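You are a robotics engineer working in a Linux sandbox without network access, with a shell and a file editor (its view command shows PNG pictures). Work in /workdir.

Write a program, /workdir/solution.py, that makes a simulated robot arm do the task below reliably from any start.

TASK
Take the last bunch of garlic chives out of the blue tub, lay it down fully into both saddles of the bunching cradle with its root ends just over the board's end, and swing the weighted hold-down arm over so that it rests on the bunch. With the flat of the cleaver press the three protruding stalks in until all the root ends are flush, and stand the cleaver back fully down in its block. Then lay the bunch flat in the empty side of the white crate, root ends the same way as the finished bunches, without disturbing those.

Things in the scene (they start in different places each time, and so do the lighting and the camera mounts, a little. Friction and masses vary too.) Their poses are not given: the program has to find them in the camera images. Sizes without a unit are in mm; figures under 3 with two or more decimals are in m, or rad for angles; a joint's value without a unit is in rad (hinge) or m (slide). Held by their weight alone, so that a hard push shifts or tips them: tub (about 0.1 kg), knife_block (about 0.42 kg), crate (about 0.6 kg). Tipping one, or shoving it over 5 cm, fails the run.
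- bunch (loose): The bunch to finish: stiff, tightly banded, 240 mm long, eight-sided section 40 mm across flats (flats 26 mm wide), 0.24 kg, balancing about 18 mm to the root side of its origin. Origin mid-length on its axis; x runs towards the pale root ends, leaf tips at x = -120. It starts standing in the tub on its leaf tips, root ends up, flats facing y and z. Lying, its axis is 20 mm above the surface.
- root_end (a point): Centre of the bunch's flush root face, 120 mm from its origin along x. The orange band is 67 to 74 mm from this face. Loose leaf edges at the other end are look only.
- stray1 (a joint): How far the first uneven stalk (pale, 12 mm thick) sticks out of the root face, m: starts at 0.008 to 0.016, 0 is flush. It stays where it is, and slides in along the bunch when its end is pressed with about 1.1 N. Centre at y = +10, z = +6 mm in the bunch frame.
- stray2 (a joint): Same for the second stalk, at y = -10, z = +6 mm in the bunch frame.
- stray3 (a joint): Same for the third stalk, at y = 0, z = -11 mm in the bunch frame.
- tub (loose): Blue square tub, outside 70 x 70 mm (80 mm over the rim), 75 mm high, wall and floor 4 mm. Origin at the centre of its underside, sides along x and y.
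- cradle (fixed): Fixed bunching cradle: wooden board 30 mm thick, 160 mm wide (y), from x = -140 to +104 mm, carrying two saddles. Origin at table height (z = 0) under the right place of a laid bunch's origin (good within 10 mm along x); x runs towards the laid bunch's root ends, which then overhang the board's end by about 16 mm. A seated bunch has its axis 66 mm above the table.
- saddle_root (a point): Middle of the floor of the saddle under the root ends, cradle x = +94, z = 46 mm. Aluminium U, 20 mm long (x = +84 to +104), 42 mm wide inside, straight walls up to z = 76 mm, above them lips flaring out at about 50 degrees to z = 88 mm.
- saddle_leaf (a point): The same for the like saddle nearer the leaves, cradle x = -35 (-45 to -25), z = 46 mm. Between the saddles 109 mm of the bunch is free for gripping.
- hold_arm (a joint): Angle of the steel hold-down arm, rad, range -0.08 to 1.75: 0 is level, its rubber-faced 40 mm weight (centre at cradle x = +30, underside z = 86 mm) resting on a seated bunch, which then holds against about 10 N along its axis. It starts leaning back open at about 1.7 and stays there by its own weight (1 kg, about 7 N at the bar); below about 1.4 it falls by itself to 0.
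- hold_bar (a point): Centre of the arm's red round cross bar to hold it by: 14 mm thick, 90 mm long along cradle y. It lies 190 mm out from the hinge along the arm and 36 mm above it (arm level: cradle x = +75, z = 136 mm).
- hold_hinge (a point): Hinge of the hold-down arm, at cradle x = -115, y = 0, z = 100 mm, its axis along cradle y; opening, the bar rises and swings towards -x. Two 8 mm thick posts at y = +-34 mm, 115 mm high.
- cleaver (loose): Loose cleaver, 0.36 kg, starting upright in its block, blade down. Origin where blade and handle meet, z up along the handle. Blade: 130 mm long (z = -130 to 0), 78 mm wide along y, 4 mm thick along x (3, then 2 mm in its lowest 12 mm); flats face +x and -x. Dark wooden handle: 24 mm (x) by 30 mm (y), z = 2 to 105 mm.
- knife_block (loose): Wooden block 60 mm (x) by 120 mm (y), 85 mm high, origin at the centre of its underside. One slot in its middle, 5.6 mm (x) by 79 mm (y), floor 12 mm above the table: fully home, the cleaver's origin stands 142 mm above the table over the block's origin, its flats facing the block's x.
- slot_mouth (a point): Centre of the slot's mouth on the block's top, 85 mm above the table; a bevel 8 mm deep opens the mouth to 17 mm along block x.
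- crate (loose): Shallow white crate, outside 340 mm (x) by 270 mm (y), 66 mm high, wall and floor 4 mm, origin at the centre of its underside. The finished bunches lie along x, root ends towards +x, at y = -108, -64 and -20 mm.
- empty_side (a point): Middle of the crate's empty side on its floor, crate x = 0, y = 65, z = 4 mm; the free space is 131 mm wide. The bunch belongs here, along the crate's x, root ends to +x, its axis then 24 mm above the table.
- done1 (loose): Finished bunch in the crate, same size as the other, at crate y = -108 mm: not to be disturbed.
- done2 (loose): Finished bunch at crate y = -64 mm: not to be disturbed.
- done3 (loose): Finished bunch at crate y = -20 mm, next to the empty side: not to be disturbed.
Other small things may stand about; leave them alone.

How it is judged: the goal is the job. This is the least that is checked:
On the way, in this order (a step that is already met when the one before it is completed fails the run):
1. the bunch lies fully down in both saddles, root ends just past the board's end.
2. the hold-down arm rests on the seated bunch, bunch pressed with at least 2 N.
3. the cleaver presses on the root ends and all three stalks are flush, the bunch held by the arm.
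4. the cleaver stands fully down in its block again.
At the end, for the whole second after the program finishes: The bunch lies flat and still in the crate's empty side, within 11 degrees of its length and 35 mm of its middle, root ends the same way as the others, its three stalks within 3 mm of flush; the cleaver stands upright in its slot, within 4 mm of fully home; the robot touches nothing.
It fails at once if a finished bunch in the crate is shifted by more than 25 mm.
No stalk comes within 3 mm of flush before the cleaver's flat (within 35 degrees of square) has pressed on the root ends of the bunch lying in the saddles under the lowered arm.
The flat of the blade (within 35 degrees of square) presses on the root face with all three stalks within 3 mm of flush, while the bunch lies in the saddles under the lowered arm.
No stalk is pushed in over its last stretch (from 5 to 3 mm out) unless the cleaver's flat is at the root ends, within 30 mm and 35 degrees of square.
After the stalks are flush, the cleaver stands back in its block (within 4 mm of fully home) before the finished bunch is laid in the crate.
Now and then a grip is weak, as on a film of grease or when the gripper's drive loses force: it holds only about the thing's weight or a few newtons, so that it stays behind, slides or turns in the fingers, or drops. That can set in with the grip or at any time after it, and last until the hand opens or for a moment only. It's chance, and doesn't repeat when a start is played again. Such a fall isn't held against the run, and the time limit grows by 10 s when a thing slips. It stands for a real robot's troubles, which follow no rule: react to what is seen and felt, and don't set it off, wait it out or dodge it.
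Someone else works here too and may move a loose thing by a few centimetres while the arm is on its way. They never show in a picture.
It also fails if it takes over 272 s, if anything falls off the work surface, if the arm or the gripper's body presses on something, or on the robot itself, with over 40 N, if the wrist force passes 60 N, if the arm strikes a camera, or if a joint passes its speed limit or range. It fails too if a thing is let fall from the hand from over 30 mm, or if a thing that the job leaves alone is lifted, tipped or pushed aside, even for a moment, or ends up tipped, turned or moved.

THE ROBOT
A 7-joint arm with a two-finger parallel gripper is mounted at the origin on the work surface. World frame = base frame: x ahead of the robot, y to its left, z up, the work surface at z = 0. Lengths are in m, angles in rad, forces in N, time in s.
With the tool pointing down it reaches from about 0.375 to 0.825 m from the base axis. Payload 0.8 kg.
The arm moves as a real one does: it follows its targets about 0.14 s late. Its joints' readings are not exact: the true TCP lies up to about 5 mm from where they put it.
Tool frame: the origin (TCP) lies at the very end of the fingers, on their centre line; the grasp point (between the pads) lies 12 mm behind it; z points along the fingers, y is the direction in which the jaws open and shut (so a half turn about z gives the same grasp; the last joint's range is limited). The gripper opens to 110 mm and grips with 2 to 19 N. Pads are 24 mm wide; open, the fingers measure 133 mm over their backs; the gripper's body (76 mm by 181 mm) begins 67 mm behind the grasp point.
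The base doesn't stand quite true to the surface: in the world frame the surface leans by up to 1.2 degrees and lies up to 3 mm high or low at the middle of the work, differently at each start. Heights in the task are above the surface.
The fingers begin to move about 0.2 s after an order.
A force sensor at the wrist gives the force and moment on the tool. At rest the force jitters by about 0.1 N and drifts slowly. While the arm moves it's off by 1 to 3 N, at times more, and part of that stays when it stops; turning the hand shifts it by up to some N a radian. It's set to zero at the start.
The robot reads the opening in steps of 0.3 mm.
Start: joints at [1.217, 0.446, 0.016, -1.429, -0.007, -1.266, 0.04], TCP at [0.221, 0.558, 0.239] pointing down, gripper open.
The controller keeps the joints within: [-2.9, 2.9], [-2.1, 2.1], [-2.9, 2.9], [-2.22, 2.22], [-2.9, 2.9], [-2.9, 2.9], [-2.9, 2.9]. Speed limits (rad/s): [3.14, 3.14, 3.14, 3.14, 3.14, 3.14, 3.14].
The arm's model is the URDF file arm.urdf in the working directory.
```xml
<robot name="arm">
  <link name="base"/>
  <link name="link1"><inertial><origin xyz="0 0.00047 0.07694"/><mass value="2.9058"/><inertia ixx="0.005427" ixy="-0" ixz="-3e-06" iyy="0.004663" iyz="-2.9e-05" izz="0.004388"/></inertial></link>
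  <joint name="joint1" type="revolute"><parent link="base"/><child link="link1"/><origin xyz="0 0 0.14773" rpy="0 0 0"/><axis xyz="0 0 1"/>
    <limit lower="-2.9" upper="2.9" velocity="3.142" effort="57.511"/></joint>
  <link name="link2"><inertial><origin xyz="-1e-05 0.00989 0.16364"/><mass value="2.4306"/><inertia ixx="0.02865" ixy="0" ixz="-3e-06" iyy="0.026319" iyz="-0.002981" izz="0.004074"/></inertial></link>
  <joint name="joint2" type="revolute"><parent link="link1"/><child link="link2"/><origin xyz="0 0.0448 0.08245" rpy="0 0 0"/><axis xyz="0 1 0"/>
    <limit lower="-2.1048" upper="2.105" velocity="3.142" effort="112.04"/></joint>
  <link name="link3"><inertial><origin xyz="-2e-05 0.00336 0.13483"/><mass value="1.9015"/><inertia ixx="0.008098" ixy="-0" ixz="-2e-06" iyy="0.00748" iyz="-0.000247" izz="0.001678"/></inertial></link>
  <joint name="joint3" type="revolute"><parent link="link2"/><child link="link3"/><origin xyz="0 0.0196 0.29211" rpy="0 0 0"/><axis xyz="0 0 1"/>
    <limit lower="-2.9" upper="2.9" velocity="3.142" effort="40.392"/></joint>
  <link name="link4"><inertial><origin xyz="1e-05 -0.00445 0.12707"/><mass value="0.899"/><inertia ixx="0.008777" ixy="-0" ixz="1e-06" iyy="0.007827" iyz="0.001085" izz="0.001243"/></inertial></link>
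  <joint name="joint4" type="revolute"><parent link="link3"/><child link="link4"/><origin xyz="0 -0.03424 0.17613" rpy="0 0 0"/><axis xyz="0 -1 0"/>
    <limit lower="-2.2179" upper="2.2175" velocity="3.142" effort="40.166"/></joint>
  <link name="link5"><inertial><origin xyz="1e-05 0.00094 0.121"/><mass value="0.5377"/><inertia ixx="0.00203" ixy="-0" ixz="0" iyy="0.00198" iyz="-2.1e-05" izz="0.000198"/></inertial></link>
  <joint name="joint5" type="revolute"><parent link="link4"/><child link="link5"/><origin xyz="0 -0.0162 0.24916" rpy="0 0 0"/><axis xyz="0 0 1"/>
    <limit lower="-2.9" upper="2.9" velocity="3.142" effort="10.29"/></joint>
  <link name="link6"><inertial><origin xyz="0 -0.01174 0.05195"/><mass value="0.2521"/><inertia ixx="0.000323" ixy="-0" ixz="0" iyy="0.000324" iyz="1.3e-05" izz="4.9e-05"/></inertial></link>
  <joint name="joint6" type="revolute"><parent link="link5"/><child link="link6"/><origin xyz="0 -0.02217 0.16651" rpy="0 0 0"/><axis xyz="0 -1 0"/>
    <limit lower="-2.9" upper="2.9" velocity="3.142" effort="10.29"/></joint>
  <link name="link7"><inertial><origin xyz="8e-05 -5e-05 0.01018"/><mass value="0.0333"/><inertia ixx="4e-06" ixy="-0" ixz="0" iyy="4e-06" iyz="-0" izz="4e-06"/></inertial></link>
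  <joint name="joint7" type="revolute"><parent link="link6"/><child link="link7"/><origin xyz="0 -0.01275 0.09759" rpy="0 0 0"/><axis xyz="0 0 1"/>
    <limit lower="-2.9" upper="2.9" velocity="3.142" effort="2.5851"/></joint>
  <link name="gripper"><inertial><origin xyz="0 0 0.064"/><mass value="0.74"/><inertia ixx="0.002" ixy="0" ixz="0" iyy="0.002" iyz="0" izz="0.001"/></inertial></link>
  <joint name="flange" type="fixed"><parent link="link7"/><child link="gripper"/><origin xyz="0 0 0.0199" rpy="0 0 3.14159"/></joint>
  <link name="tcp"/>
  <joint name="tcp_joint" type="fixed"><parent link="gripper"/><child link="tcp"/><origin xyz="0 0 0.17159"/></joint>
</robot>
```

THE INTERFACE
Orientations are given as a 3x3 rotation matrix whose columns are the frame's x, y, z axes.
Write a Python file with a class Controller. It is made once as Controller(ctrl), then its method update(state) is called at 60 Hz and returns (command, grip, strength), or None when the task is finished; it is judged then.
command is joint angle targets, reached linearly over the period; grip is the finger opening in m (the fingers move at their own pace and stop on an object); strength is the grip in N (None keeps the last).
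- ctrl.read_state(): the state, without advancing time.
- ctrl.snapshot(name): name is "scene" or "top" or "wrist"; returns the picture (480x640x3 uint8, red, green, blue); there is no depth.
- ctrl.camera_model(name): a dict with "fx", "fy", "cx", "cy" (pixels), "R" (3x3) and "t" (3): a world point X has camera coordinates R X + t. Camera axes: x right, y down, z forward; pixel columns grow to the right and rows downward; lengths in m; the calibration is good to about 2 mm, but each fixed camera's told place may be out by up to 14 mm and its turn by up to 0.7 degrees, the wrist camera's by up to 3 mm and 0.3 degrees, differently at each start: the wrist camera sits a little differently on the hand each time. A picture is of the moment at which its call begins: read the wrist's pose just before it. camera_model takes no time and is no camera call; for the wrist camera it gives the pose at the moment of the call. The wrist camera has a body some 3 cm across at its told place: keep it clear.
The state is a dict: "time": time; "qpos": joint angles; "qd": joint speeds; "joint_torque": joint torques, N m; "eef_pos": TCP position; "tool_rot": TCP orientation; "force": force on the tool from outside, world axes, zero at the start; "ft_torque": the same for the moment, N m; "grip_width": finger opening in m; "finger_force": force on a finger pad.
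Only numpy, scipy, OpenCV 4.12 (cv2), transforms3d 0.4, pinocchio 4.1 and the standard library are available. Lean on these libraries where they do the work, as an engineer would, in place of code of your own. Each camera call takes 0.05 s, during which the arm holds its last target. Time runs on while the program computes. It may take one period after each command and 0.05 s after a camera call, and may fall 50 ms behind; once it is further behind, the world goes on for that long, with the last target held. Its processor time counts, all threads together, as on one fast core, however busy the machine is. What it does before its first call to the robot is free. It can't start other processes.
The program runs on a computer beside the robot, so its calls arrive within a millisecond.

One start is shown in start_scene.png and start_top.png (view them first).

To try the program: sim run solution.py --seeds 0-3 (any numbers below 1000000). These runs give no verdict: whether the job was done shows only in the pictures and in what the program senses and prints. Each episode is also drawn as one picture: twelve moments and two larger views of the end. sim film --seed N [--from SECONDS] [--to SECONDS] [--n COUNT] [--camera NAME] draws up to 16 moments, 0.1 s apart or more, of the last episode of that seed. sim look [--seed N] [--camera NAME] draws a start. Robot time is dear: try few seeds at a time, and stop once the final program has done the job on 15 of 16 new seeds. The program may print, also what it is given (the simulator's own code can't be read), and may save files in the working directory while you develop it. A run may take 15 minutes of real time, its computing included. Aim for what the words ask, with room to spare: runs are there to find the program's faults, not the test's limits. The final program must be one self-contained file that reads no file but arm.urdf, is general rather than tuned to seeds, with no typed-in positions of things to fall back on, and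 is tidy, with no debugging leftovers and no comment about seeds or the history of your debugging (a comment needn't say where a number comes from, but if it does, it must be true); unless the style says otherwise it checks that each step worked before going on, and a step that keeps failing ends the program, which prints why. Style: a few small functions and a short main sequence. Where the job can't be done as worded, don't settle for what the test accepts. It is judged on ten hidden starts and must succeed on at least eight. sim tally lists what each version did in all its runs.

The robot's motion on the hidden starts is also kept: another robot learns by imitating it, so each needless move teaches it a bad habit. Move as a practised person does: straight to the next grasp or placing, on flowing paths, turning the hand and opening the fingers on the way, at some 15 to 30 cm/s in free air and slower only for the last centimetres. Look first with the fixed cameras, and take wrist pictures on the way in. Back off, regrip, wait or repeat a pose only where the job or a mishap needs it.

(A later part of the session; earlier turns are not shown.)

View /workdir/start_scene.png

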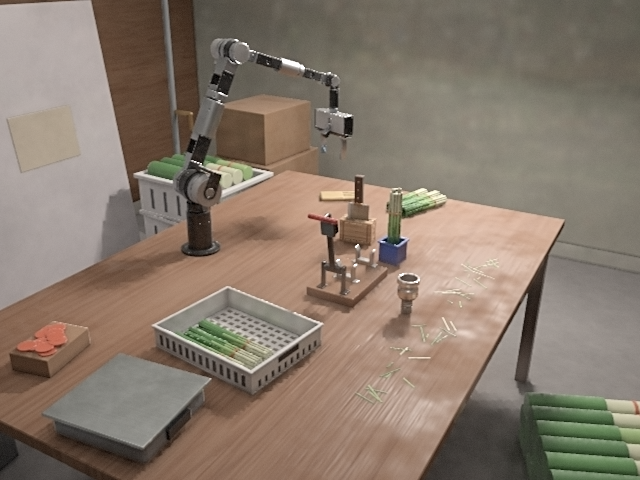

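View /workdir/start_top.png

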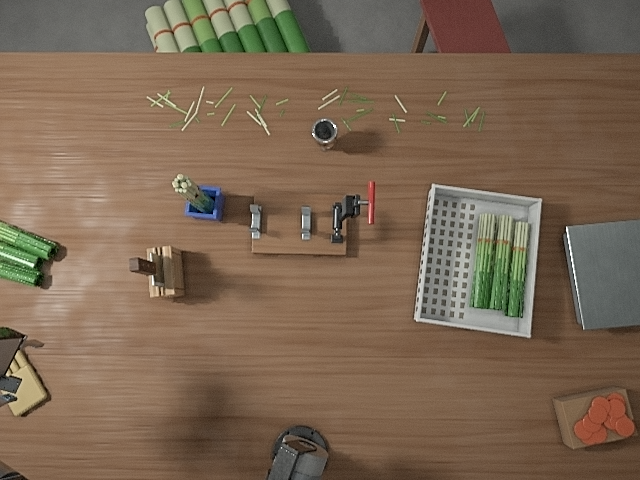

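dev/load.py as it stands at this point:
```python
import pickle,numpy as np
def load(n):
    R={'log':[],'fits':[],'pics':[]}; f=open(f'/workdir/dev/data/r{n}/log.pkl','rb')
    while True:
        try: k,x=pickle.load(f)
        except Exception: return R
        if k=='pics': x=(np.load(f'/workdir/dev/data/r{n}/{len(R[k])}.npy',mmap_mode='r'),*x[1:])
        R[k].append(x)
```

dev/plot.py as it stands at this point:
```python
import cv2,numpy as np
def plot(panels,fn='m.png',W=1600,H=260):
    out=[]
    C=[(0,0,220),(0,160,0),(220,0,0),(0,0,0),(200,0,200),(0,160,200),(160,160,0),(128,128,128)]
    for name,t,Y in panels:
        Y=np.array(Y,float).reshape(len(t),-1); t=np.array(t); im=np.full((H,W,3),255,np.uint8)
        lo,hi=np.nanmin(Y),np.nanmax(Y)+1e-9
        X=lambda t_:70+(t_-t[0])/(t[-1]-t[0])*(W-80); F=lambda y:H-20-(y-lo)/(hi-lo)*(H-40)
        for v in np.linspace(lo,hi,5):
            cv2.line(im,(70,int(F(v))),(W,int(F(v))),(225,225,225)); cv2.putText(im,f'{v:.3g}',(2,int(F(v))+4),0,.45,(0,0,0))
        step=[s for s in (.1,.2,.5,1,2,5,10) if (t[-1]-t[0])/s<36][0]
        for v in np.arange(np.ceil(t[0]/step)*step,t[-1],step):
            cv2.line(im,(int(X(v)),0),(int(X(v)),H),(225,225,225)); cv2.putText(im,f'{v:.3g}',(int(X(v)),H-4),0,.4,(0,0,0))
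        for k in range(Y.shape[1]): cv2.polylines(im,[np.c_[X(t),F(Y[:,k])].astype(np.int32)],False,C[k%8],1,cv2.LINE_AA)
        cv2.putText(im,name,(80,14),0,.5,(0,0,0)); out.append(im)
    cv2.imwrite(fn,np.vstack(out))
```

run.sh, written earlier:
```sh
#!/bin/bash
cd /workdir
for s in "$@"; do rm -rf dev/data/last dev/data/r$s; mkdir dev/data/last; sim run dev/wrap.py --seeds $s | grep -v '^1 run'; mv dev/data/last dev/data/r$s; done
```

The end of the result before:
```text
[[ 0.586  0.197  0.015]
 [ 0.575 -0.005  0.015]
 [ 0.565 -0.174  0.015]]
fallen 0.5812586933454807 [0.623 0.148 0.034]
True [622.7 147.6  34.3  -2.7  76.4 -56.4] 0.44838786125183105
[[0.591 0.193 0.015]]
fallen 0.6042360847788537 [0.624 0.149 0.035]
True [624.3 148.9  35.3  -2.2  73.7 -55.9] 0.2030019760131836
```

```bash
cd /workdir && echo '{"faults":[[1,1.9,0.5,0,0]],"stop":30}' > dev/cfg.json; dev/run.sh 7; echo '{"faults":[[3,1.3,0.5,0,0]],"stop":60}' > dev/cfg.json; dev/run.sh 0
```

```text
seed 7: ran (31.31 s, 1.84 s of it while the program computed)
  peaks (forces smoothed over 0.04 s; joint_speed as a share of its limit): {'wrist_N': 17.98, 'joint_speed': 0.55}
  printed:
    [6.8] FAULT 1 0
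    [7.6] lay_in_cradle: the bunch slipped out of the fingers
    [8.7] home 0 [0. 0. 0. 0. 0. 0.]
    [8.7] home 0.23577235772357724 [0. 0. 0. 0. 0. 0.]
    [8.7] home 0.23577235772357724 [0. 0. 0. 0. 0. 0.]
    [10.5] home 0 [0. 0. 0. 0. 0. 0.]
    [10.5] home 0.24806201550387597 [0. 0. 0. 0. 0. 0.]
    [10.5] home 0.24806201550387597 [0. 0. 0. 0. 0. 0.]
    [10.5] fallen 0.8025161472353746 [0.46 0.04 0.01]
seed 7 drawn, picture: /workdir/pics/film_41_7.png
seed 0: ran (61.36 s, 1.29 s of it while the program computed)
  peaks (forces smoothed over 0.04 s; joint_speed as a share of its limit): {'wrist_N': 12.35, 'joint_speed': 0.55}
  printed:
    [19.6] FAULT 3 0
    [20.4] press_stalks: the cleaver slipped out of the fingers
    [21.4] home 0.23836573938371766 [0. 0. 0. 0. 0. 0.]
    [21.4] home 0.23836573938371766 [0. 0. 0. 0. 0. 0.]
    [22.9] home 0.1546765406884994 [0. 0. 0. 0. 0. 0.]
    [22.9] home 0.1546765406884994 [0. 0. 0. 0. 0. 0.]
    [22.9] fallen 0.527952207676927 [0.65 0.15 0.07]
    [33.0] end 40.36692281079485
    [34.8] home [  0.31  -2.02 142.37]
    [42.0] press_stalks: the blade did not come up against the root face
    [45.6] end 38.25786512700713
    [47.3] home [  0.22  -0.04 144.21]
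    [56.6] end 38.03538676508731
    [58.2] home [  0.61   0.2  144.68]
seed 0 drawn, picture: /workdir/pics/film_42_0.png
```

```bash
cd /workdir && python3 dev/an.py 0 fits 20 57 | cut -c1-120; python3 dev/an.py 0 pics 22.5 43 4;  python3 dev/an.py 0 plot 22 57
```

View /workdir/m2.png

View /workdir/m.png

View /workdir/pics/film_41_7.png

```text
20.1 p34 cleaver  q=0.20 [620.2 137.1 244.4  -0.6  -0.6  83.4] [-0.2 -1.6 -0.   0.2 -0.   0.3]
20.2 p34 cradle   q=0.49 [597.2 -11.1   0.1  -0.   -0.5  82.6] [-10.5   3.1  -0.    0.5  -0.1   1.2]
21.3 p35 knife bl q=0.55 [629.4 303.6   2.8   0.1  -0.2  96.4] [-2.7  8.2  5.6  0.2  0.1 -6.8]
21.4 p36 cleaver  q=0.24 [629.8 303.  144.8   0.1  -0.2  96.4] [0. 0. 0. 0. 0. 0.]
21.4 p36 cleaver  q=0.24 [629.8 303.  144.8   0.1  -0.2  96.4] [0. 0. 0. 0. 0. 0.]
22.9 p37 knife bl q=0.54 [629.2 304.4   0.2   0.1  -0.2  96.4] [-2.9  8.9  2.9  0.2  0.  -6.8]
22.9 p38 cleaver  q=0.15 [629.5 303.9 142.2   0.1  -0.2  96.4] [0. 0. 0. 0. 0. 0.]
22.9 p38 cleaver  q=0.15 [629.5 303.9 142.2   0.1  -0.2  96.4] [0. 0. 0. 0. 0. 0.]
23.6 p40 cleaver  q=0.57 [ 636.5  154.5   64.1  -10.4   61.4 -105.6] [-0.2 -0.3  1.2 -0.7  0.6 -0.5]
24.0 p41 cleaver  q=0.57 [ 636.2  155.    63.6  -11.3   61.9 -107. ] [-1.1 -0.9  0.7 -1.   1.2 -1. ]
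24.4 p42 cleaver  q=0.57 [ 636.8  155.8   63.6   -8.8   61.2 -104. ] [-1.2  0.4  0.7  0.   0.3 -0.3]
24.8 p43 cleaver  q=0.54 [ 637.9  155.7   66.2   -6.1   60.8 -100.8] [-0.7  2.5  3.3  1.3 -0.3  0.6]
25.1 p44 cleaver  q=0.52 [638.9 154.7  69.6   0.3  61.5 -92.6] [-0.3  6.1  6.8  4.4  0.2  3.2]
25.5 p45 cleaver  q=0.50 [638.8 155.2  70.6   4.1  61.4 -87.8] [-0.9  7.4  8.   6.2 -0.   4.6]
25.9 p46 cleaver  q=0.53 [638.7 154.1  72.5   4.7  60.1 -86.8] [ 1.1  7.7  9.9  6.5 -1.3  5.2]
26.3 p47 cleaver  q=0.54 [638.7 154.1  72.6   4.6  59.9 -86.8] [ 1.2  7.7 10.   6.5 -1.4  5.1]
26.7 p48 cleaver  q=0.53 [638.7 154.6  72.2   4.2  59.8 -87.4] [ 0.9  7.5  9.6  6.3 -1.6  5. ]
27.1 p50 cleaver  q=0.52 [638.6 154.8  72.4   2.7  59.9 -89.1] [ 0.7  6.8  9.7  5.6 -1.5  4.5]
30.4 p51 cleaver  q=0.46 [639.5 272.6 172.1   2.6  -0.3 -90.6] [-0.6  1.9 -0.   0.5 -0.4  1. ]
30.7 p52 cleaver  q=0.46 [639.  272.4 173.    2.6  -0.1 -90.6] [-0.7  3.5 -0.   0.5 -0.4  1.2]
30.7 p52 knife bl q=0.50 [629.6 310.4  -1.9   0.1   0.   95. ] [-2.3 14.9  0.8 -0.   0.  -8.2]
31.0 p53 cleaver  q=0.51 [638.7 272.9 190.6   2.2  -0.4 -90.4] [-1.9  6.3 -0.   0.3 -0.6  1. ]
31.1 p53 knife bl q=0.51 [630.3 308.4  -2.5   0.1  -0.   92.8] [ -1.7  12.9   0.2   0.    0.  -10.4]
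31.4 p54 cleaver  q=0.56 [640.1 286.2 256.2  -1.2  -0.5 -89.6] [-1.6  6.6 -0.   0.5 -0.   1.1]
31.5 p54 knife bl q=0.53 [631.7 307.   -1.3   0.1  -0.   91.8] [ -0.4  11.5   1.5   0.1   0.  -11.4]
35.1 p55 knife bl q=0.47 [632.6 306.    0.5   0.1   0.2  91.8] [  0.6  10.5   3.3  -0.2  -0.  -11.4]
35.2 p55 cleaver  q=0.52 [632.9 306.8 143.9   0.1   0.2  91.8] [ 0.3 -0.   1.4  0.   0.   0. ]
35.6 p56 knife bl q=0.47 [632.4 306.5  -0.9   0.1   0.4  91.8] [  0.4  11.    1.8  -0.4  -0.  -11.4]
35.6 p56 cleaver  q=0.55 [632.8 308.3 141.9   0.1   0.5  91.9] [ 0.5 -0.1  0.9 -0.   0.1  0.1]
35.9 p57 knife bl q=0.52 [633.7 306.1  -0.2  -0.    0.3  91.7] [  1.6  10.5   2.6  -0.3  -0.2 -11.5]
36.0 p57 cleaver  q=0.55 [633.6 307.7 142.2  -0.1   0.5  91.8] [ 0.5 -0.2  0.4 -0.1  0.3  0.1]
36.3 p58 knife bl q=0.52 [632.8 306.4  -2.   -0.    0.1  91.8] [  0.8  10.9   0.8  -0.   -0.1 -11.4]
36.4 p58 cleaver  q=0.55 [632.6 307.6 139.6  -0.2   0.3  91.9] [ 0.7 -0.1 -0.4 -0.1  0.2  0.1]
36.7 p59 knife bl q=0.52 [630.7 305.7  -2.8   0.2   0.1  91.7] [ -1.3  10.2  -0.   -0.1   0.1 -11.4]
36.8 p59 cleaver  q=0.53 [631.  307.  138.8   0.2   0.3  91.8] [ 0.8  0.1 -0.4 -0.   0.2  0.1]
37.1 p60 knife bl q=0.57 [630.  305.7  -0.3   0.3  -0.2  91.7] [ -2.1  10.2   2.5   0.1   0.3 -11.5]
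37.2 p60 cleaver  q=0.62 [630.7 306.2 141.8   0.4  -0.   91.9] [0.7 0.1 0.1 0.1 0.2 0.2]
37.2 p61 knife bl q=0.58 [629.7 305.6  -0.1   0.3  -0.2  91.7] [ -2.4  10.2   2.6   0.1   0.3 -11.5]
37.3 p61 cleaver  q=0.65 [630.5 306.2 142.1   0.4  -0.1  92. ] [0.8 0.1 0.2 0.1 0.1 0.3]
38.3 p62 cleaver  q=0.66 [628.8 305.5 162.8   1.6   0.1  91.9] [ 0.3 -1.  -0.1  0.  -0.   0.6]
38.6 p63 cleaver  q=0.65 [630.4 306.1 196.    1.1   0.   91.9] [ 0.5 -1.9 -0.1  0.  -0.   0.5]
38.6 p63 cradle   q=0.40 [599.4 -11.1   1.6   0.1  -0.2  82.6] [-8.4  3.1  1.4  0.2  0.1  1.1]
38.9 p64 cleaver  q=0.62 [629.4 297.3 249.8   0.7  -0.1  91.6] [ 0.5 -1.8 -0.   0.  -0.   0.4]
39.0 p64 cradle   q=0.46 [599.1 -12.    2.1   0.2  -0.1  82.6] [-8.7  2.2  2.   0.1  0.2  1.2]
39.3 p65 cleaver  q=0.58 [626.1 211.8 299.3  -0.1  -0.3  86.8] [ 0.8 -2.2 -0.   0.1 -0.   0.2]
39.4 p65 cradle   q=0.50 [597.9 -11.6  -0.4  -0.1  -0.6  82.5] [-9.9  2.6 -0.5  0.5 -0.2  1.1]
39.7 p66 cleaver  q=0.59 [619.7 140.2 252.6  -0.2  -0.3  82.9] [ 0.5 -1.9 -0.1  0.  -0.1  0.3]
39.8 p66 cradle   q=0.51 [597.3 -11.2  -0.3  -0.2  -0.5  82.7] [-10.5   3.   -0.5   0.5  -0.2   1.2]
40.1 p67 cleaver  q=0.60 [616.4 128.1 169.7  -0.4  -0.5  82.2] [ 0.4 -2.  -0.1  0.  -0.1  0.3]
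40.2 p67 cradle   q=0.47 [597.6 -10.9   0.5  -0.1  -0.6  82.7] [-10.2   3.3   0.3   0.6  -0.1   1.2]
42.8 p68 cleaver  q=0.58 [613.  110.4 182.6  -0.4  -1.3  82.9] [ 0.5 -2.6 -0.1  0.6 -0.1  0.1]
42.9 p68 knife bl q=0.31 [629.8 306.7  -2.9   0.1  -0.1  91.8] [ -2.2  11.3  -0.1   0.1   0.  -11.4]
43.2 p69 cleaver  q=0.58 [612.5 110.4 204.2  -0.2  -1.1  82.9] [ 0.6 -2.7 -0.1  0.5 -0.1  0.1]
43.2 p69 knife bl q=0.54 [629.4 308.7   2.7   0.1  -0.3  91.7] [ -2.6  13.2   5.4   0.2   0.1 -11.4]
43.5 p70 cleaver  q=0.59 [616.8 124.2 281.3   0.4  -0.6  83.2] [ 0.6 -2.6 -0.1  0.4 -0.1  0. ]
43.6 p70 knife bl q=0.52 [629.4 308.8   1.1   0.1  -0.2  91.8] [ -2.6  13.4   3.8   0.2   0.1 -11.3]
43.9 p71 cleaver  q=0.59 [631.9 214.7 298.1   4.5  -0.1  87.4] [ 0.7 -2.7 -0.   0.4 -0.1 -0. ]
44.0 p71 knife bl q=0.54 [630.  307.7  -0.3   0.1  -0.2  91.8] [ -2.   12.2   2.5   0.2   0.  -11.3]
44.3 p72 cleaver  q=0.63 [644.8 293.3 270.    8.2  -0.1  91. ] [ 0.7 -2.6 -0.1  0.4  0.  -0.1]
44.4 p72 knife bl q=0.57 [630.7 305.9   0.    0.1  -0.   91.7] [ -1.4  10.4   2.8   0.    0.  -11.4]
47.5 p73 knife bl q=0.57 [631.  305.6   2.9   0.3   0.3  91.6] [ -1.1  10.1   5.7  -0.3   0.1 -11.5]
47.6 p73 cleaver  q=0.68 [631.6 306.5 145.    0.3   0.2  91.9] [ 0.2  0.   0.2  0.  -0.1  0.2]
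48.0 p74 knife bl q=0.61 [631.3 305.8   2.7   0.1   0.3  91.6] [ -0.7  10.3   5.4  -0.3  -0.  -11.6]
48.1 p74 cleaver  q=0.73 [631.7 306.6 144.9   0.1   0.1  92. ] [ 0.4 -0.   0.2  0.  -0.1  0.4]
48.4 p75 knife bl q=0.56 [630.1 305.9  -0.2   0.3   0.2  91.7] [ -2.   10.4   2.5  -0.3   0.2 -11.5]
48.5 p75 cleaver  q=0.63 [631.  306.7 141.9   0.4   0.1  92.2] [ 0.4  0.   0.2  0.1 -0.1  0.6]
48.5 p76 knife bl q=0.58 [630.1 305.7   0.1   0.4   0.2  91.6] [ -2.   10.3   2.9  -0.3   0.3 -11.6]
48.6 p76 cleaver  q=0.68 [631.2 306.6 142.4   0.5   0.1  92.3] [ 0.5  0.   0.3  0.1 -0.2  0.7]
49.9 p78 cleaver  q=0.64 [630.4 306.9 195.9   0.9   0.   92.2] [-0.  -1.1 -0.   0.1  0.   0.3]
50.0 p78 cradle   q=0.38 [599.6 -11.    1.6   0.1  -0.2  82.7] [-8.2  3.2  1.5  0.1  0.1  1.2]
50.3 p79 cleaver  q=0.63 [630.4 296.5 249.5   0.6  -0.   91.6] [-0.  -1.3 -0.1  0.1  0.   0.2]
50.4 p79 cradle   q=0.46 [599.2 -12.    2.    0.2  -0.1  82.7] [-8.6  2.2  1.8  0.1  0.2  1.3]
50.7 p80 cleaver  q=0.57 [626.2 213.5 298.7   0.1  -0.2  87. ] [ 0.  -1.1 -0.   0.2 -0.   0.3]
50.7 p80 cradle   q=0.51 [597.9 -11.5  -0.3  -0.1  -0.6  82.6] [-9.8  2.7 -0.4  0.5 -0.2  1.1]
51.0 p81 cleaver  q=0.61 [620.4 143.5 250.7  -0.3  -0.3  83. ] [-0.1 -1.2 -0.1  0.1 -0.   0.2]
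51.1 p81 cradle   q=0.50 [597.2 -11.2  -0.2  -0.2  -0.5  82.7] [-10.6   3.   -0.3   0.5  -0.3   1.2]
51.4 p82 cleaver  q=0.59 [617.5 131.1 169.8  -0.8  -0.5  82.1] [-0.  -1.7 -0.1  0.1  0.  -0.1]
51.5 p82 cradle   q=0.48 [597.7 -10.9   0.7  -0.   -0.6  82.6] [-10.1   3.3   0.5   0.6  -0.1   1.1]
53.7 p83 cleaver  q=0.58 [612.8 111.4 144.1  -0.2  -1.2  82.8] [-0.1 -1.7 -0.1  0.5 -0.  -0.1]
53.8 p83 knife bl q=0.52 [627.8 310.7   1.4   0.1  -0.2  92. ] [ -4.1  15.3   4.2   0.2   0.  -11.2]
54.1 p84 cleaver  q=0.60 [613.1 121.5 161.8   0.3  -1.   82.9] [-0.  -1.7 -0.1  0.4 -0.  -0. ]
54.2 p84 knife bl q=0.53 [629.1 308.9   3.2   0.1  -0.2  92.1] [ -2.9  13.4   6.    0.1   0.1 -11. ]
54.5 p85 cleaver  q=0.60 [616.8 138.9 240.    0.9  -0.8  83.7] [-0.  -1.7 -0.1  0.4 -0.  -0. ]
54.6 p85 knife bl q=0.52 [629.2 309.2   1.9   0.1  -0.2  92.1] [ -2.8  13.7   4.7   0.2   0.1 -11. ]
54.9 p86 cleaver  q=0.58 [630.3 224.6 279.4   4.8  -0.3  88. ] [ 0.1 -1.9 -0.1  0.4 -0.1 -0. ]
55.0 p86 knife bl q=0.53 [629.7 308.4  -0.1   0.1  -0.2  92.1] [ -2.3  12.9   2.6   0.2   0.  -11. ]
55.3 p87 cleaver  q=0.65 [642.5 301.  266.3   8.4  -0.4  91.9] [ 0.1 -1.9 -0.   0.5 -0.1 -0.1]
55.4 p87 knife bl q=0.56 [630.4 306.6  -0.3   0.1  -0.   92.1] [ -1.7  11.2   2.5   0.    0.  -11.1]
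```

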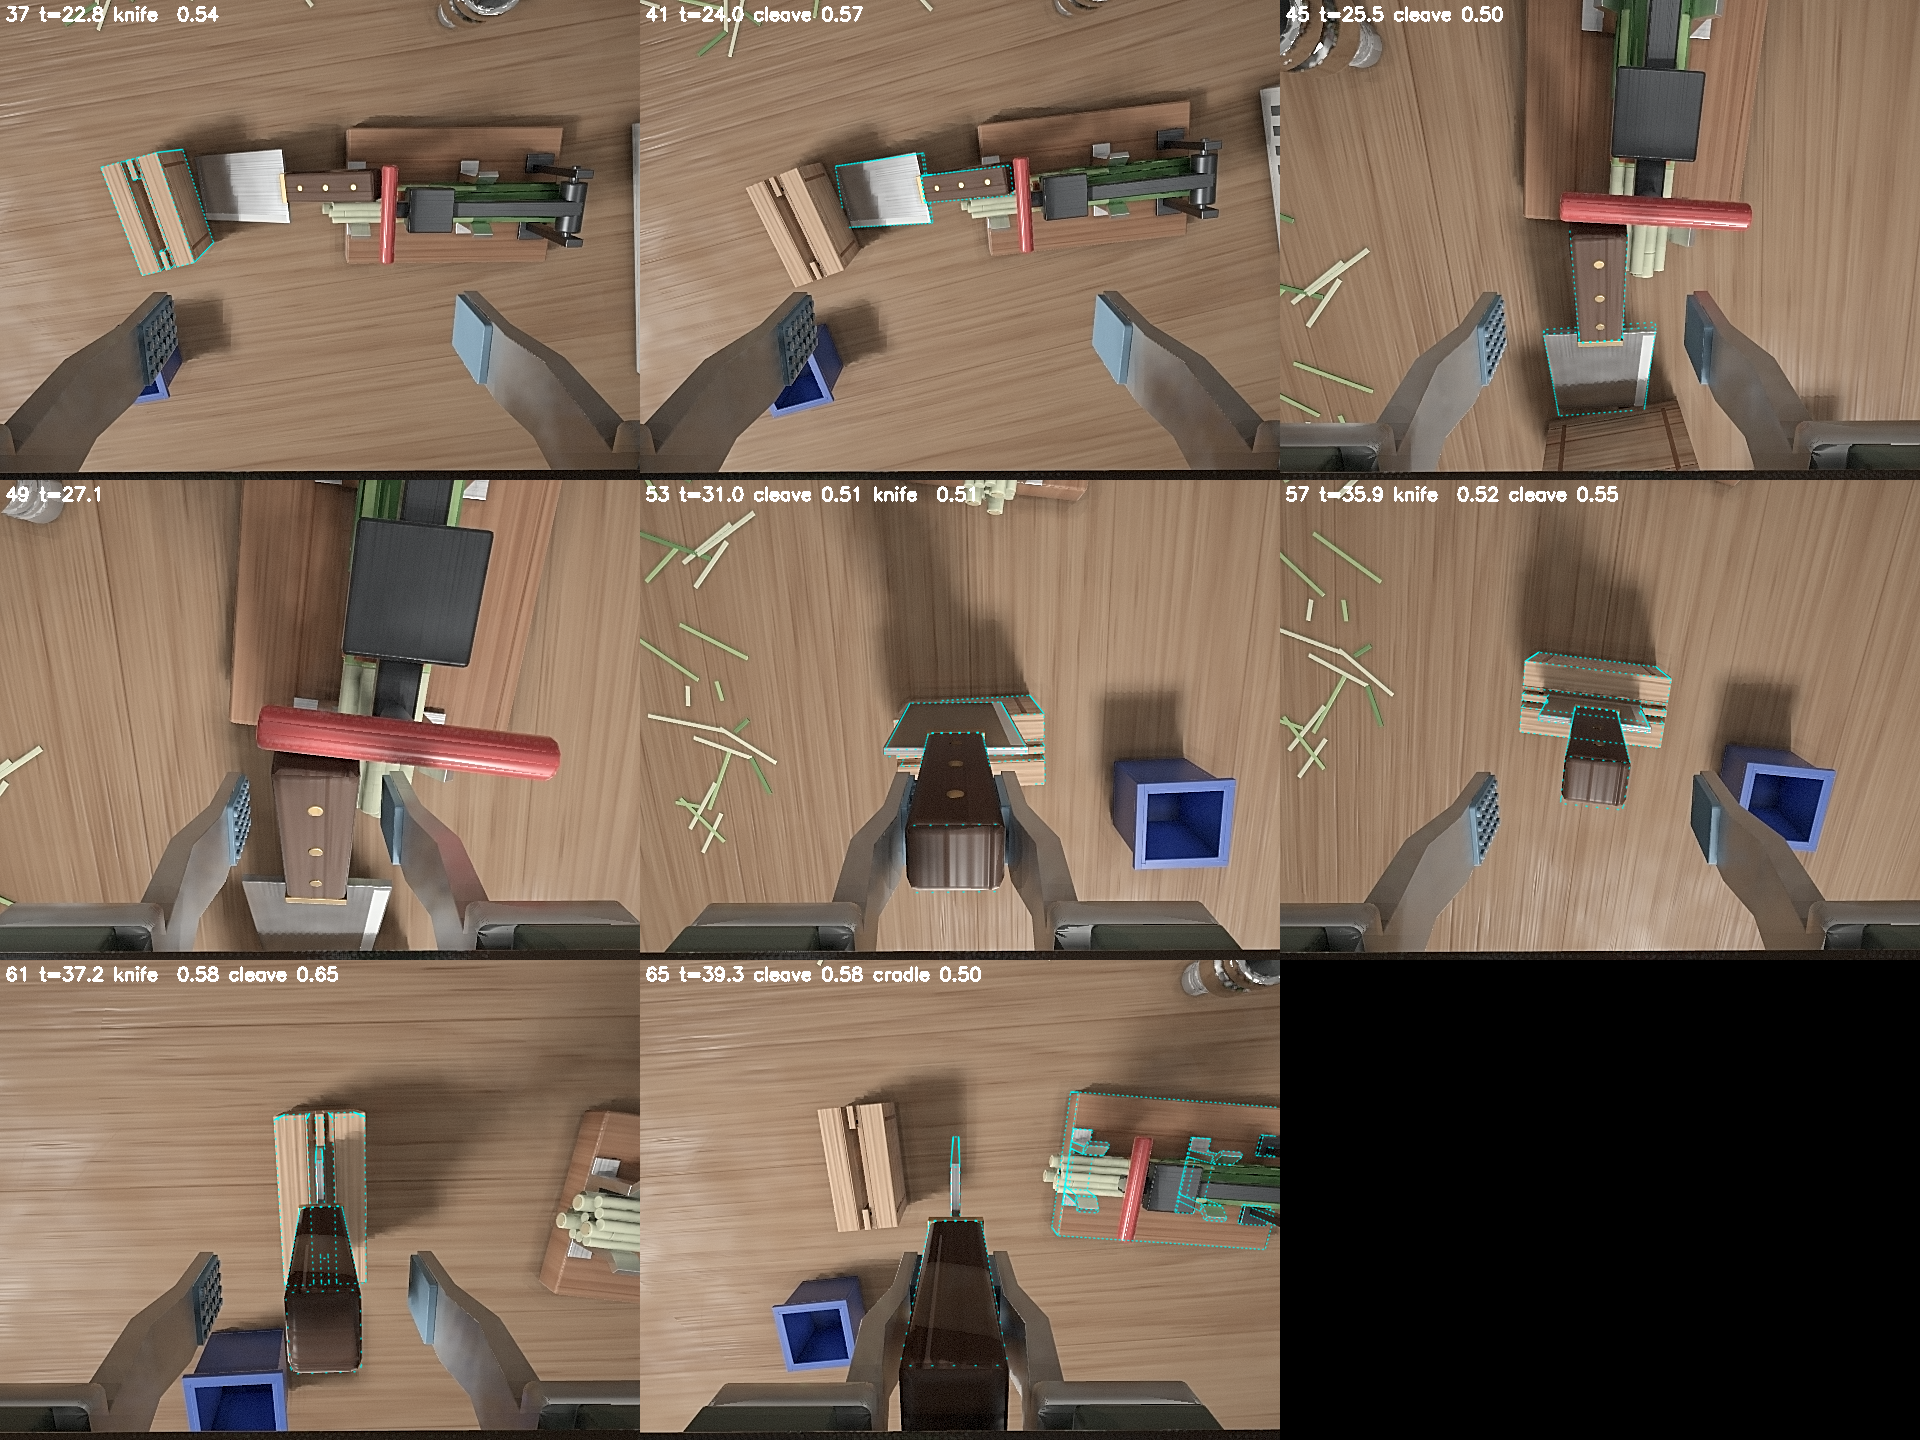

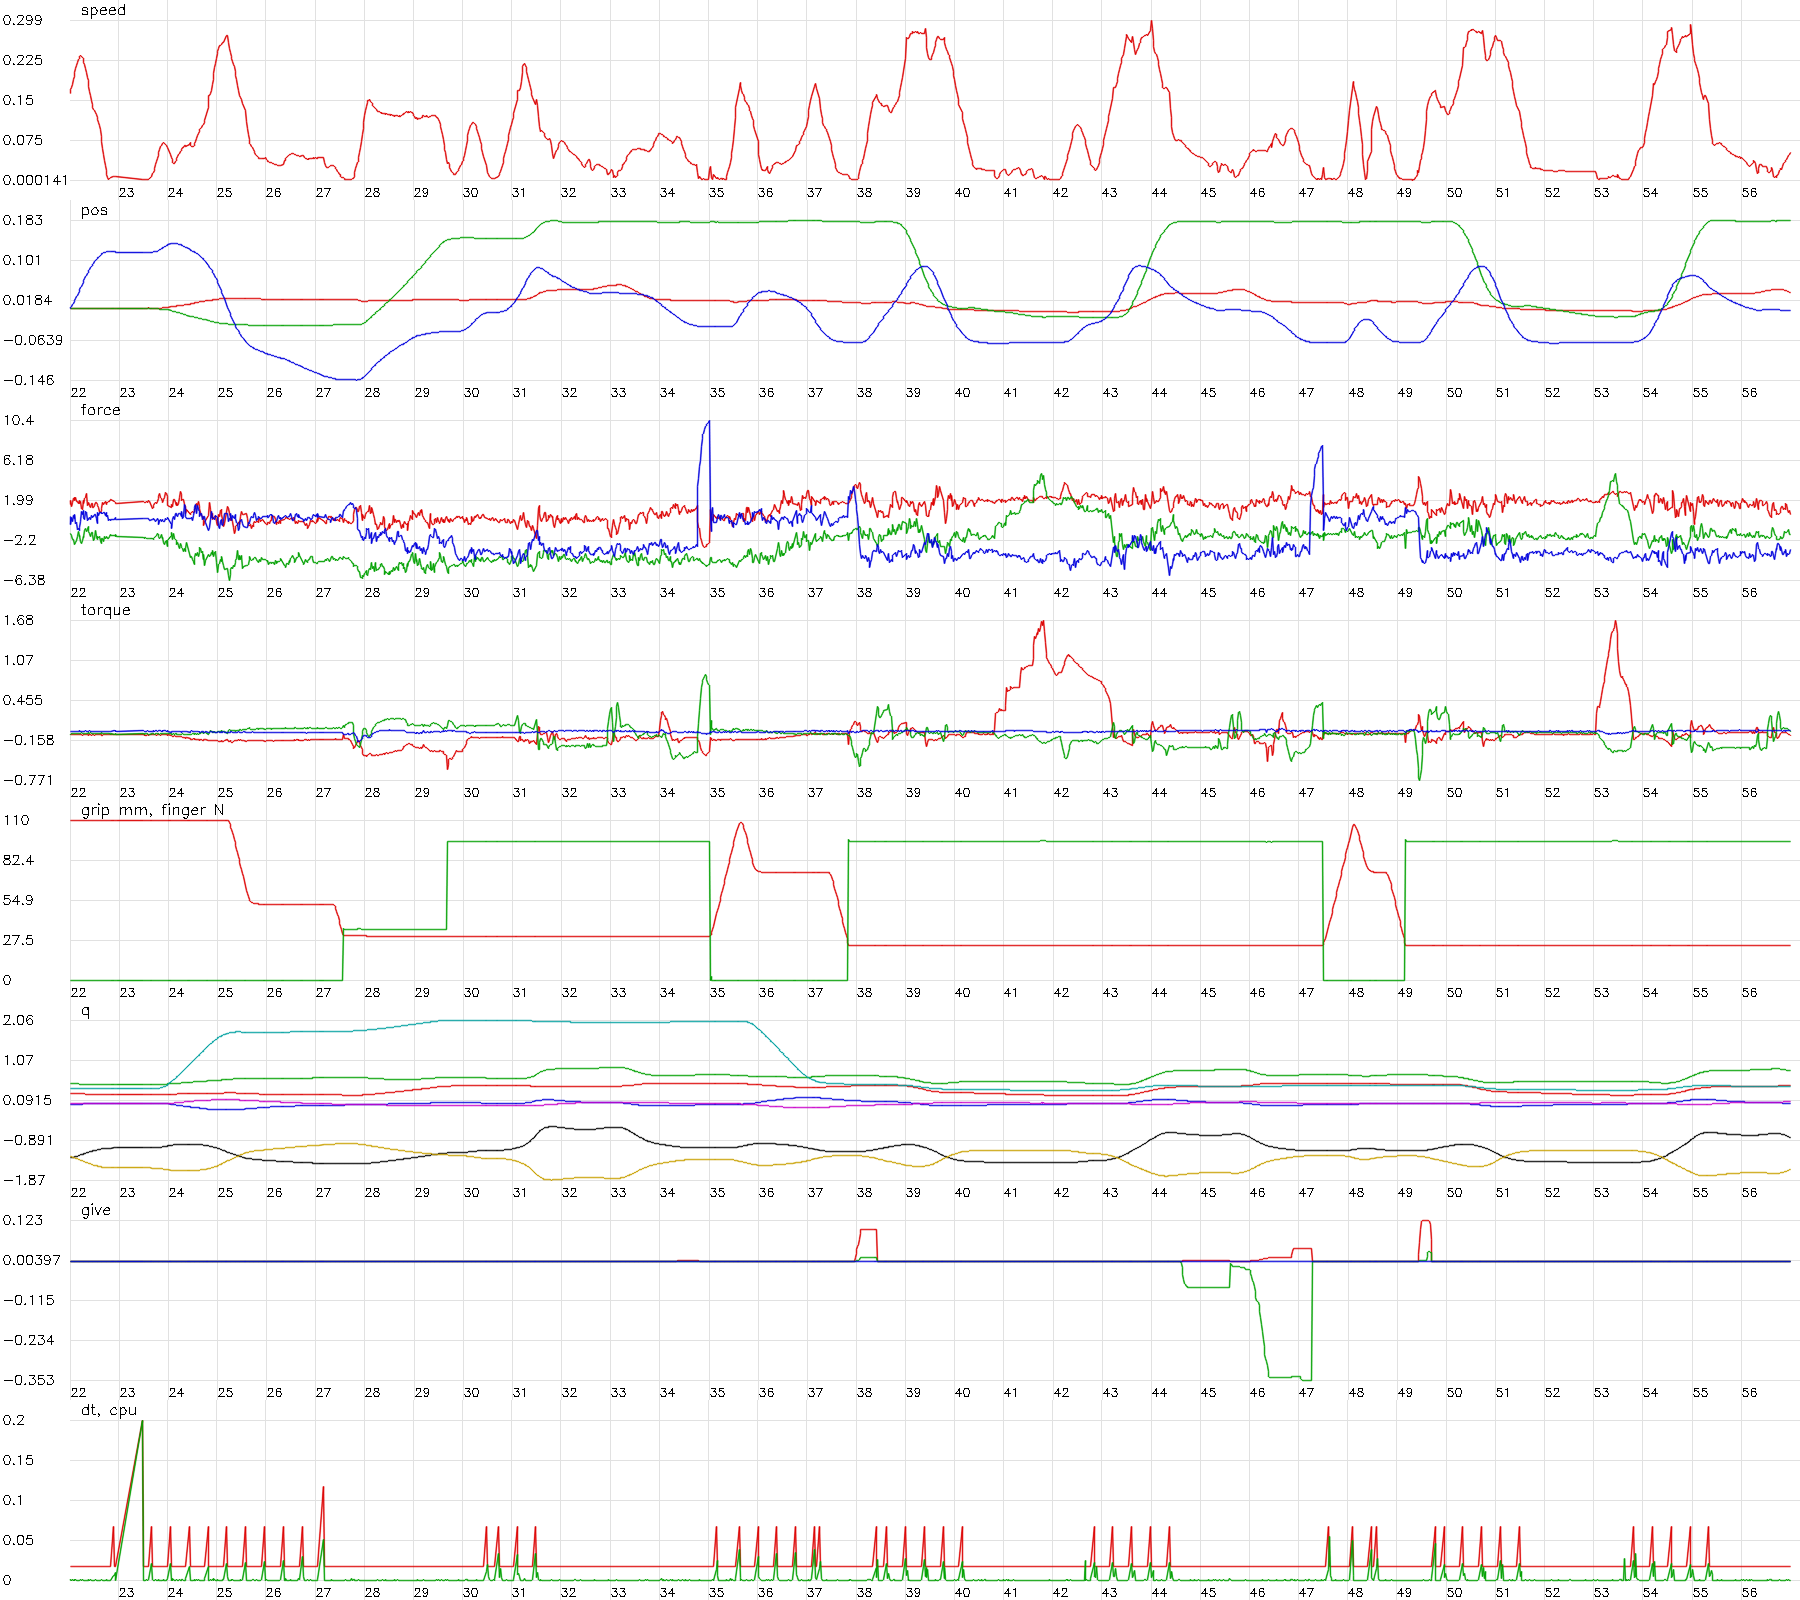

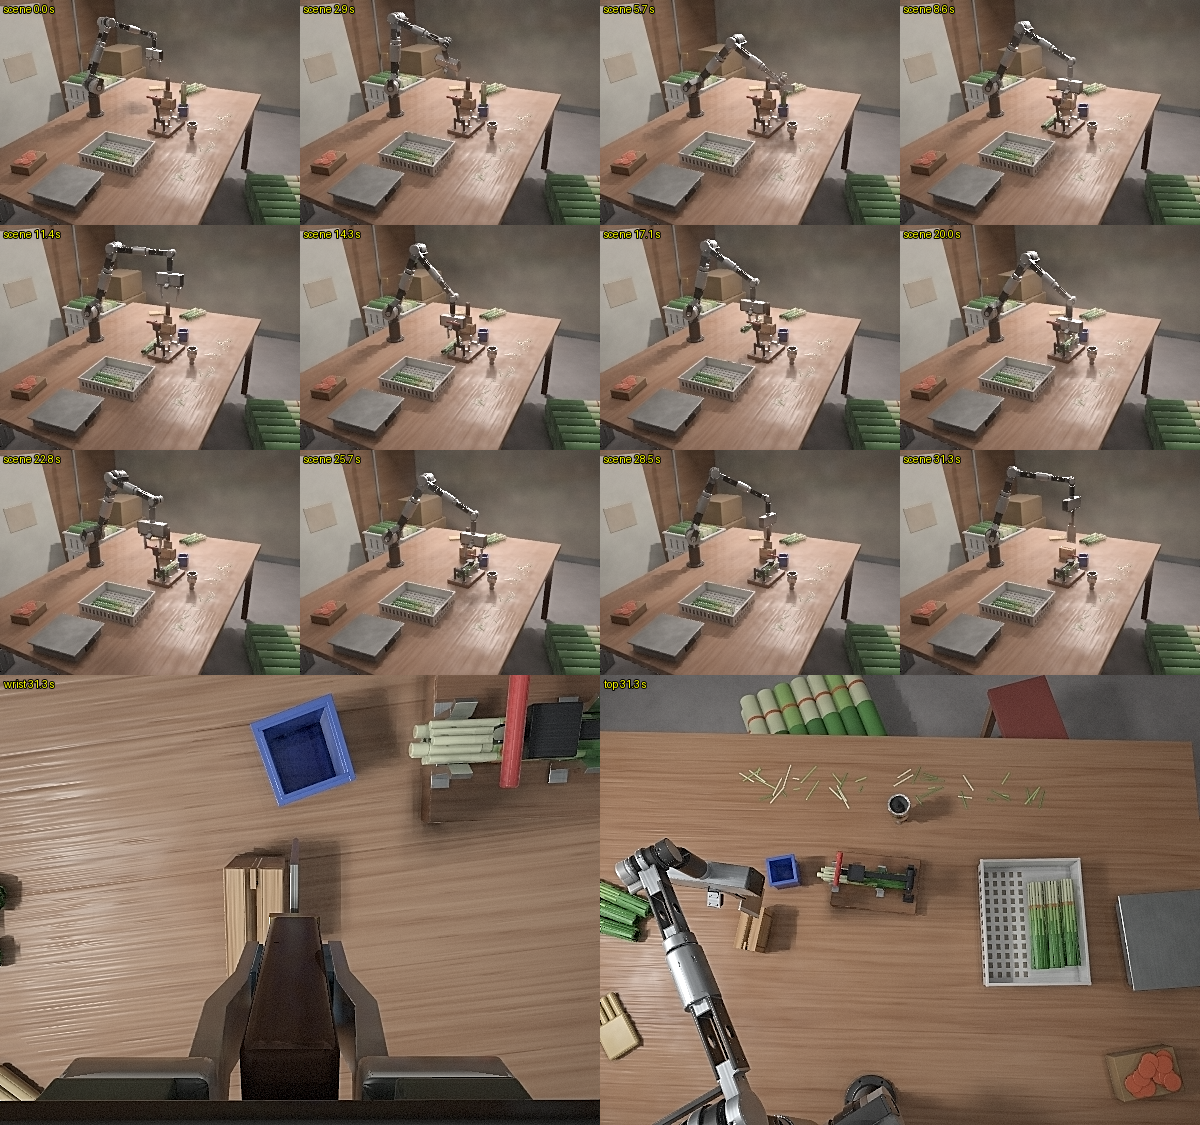

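```bash
cd /workdir && cat > dev/t18.py <<'EOF'
import sys; sys.path[:0]=['.','dev']
import numpy as np; from load import load; from plot import plot
P=[]
for s in sys.argv[1:]:
    R=load(s); L=[l for l in R['log'] if l['held']=='cleaver']
    t=np.array([l['st']['time'] for l in L]); M=np.array([np.linalg.norm((l['st']['ft_torque']-l['zero'][3:])[:2]) for l in L])/.3
    i=np.argmax(M>4.4); k=(t>t[i]-1.4)&(t<t[i]+.7); P.append((s,t[k]-t[i],M[k]))
plot(P,'m.png',1200,170)
EOF
python3 dev/t18.py 0 1 2 3 5 8
```

View /workdir/m.png

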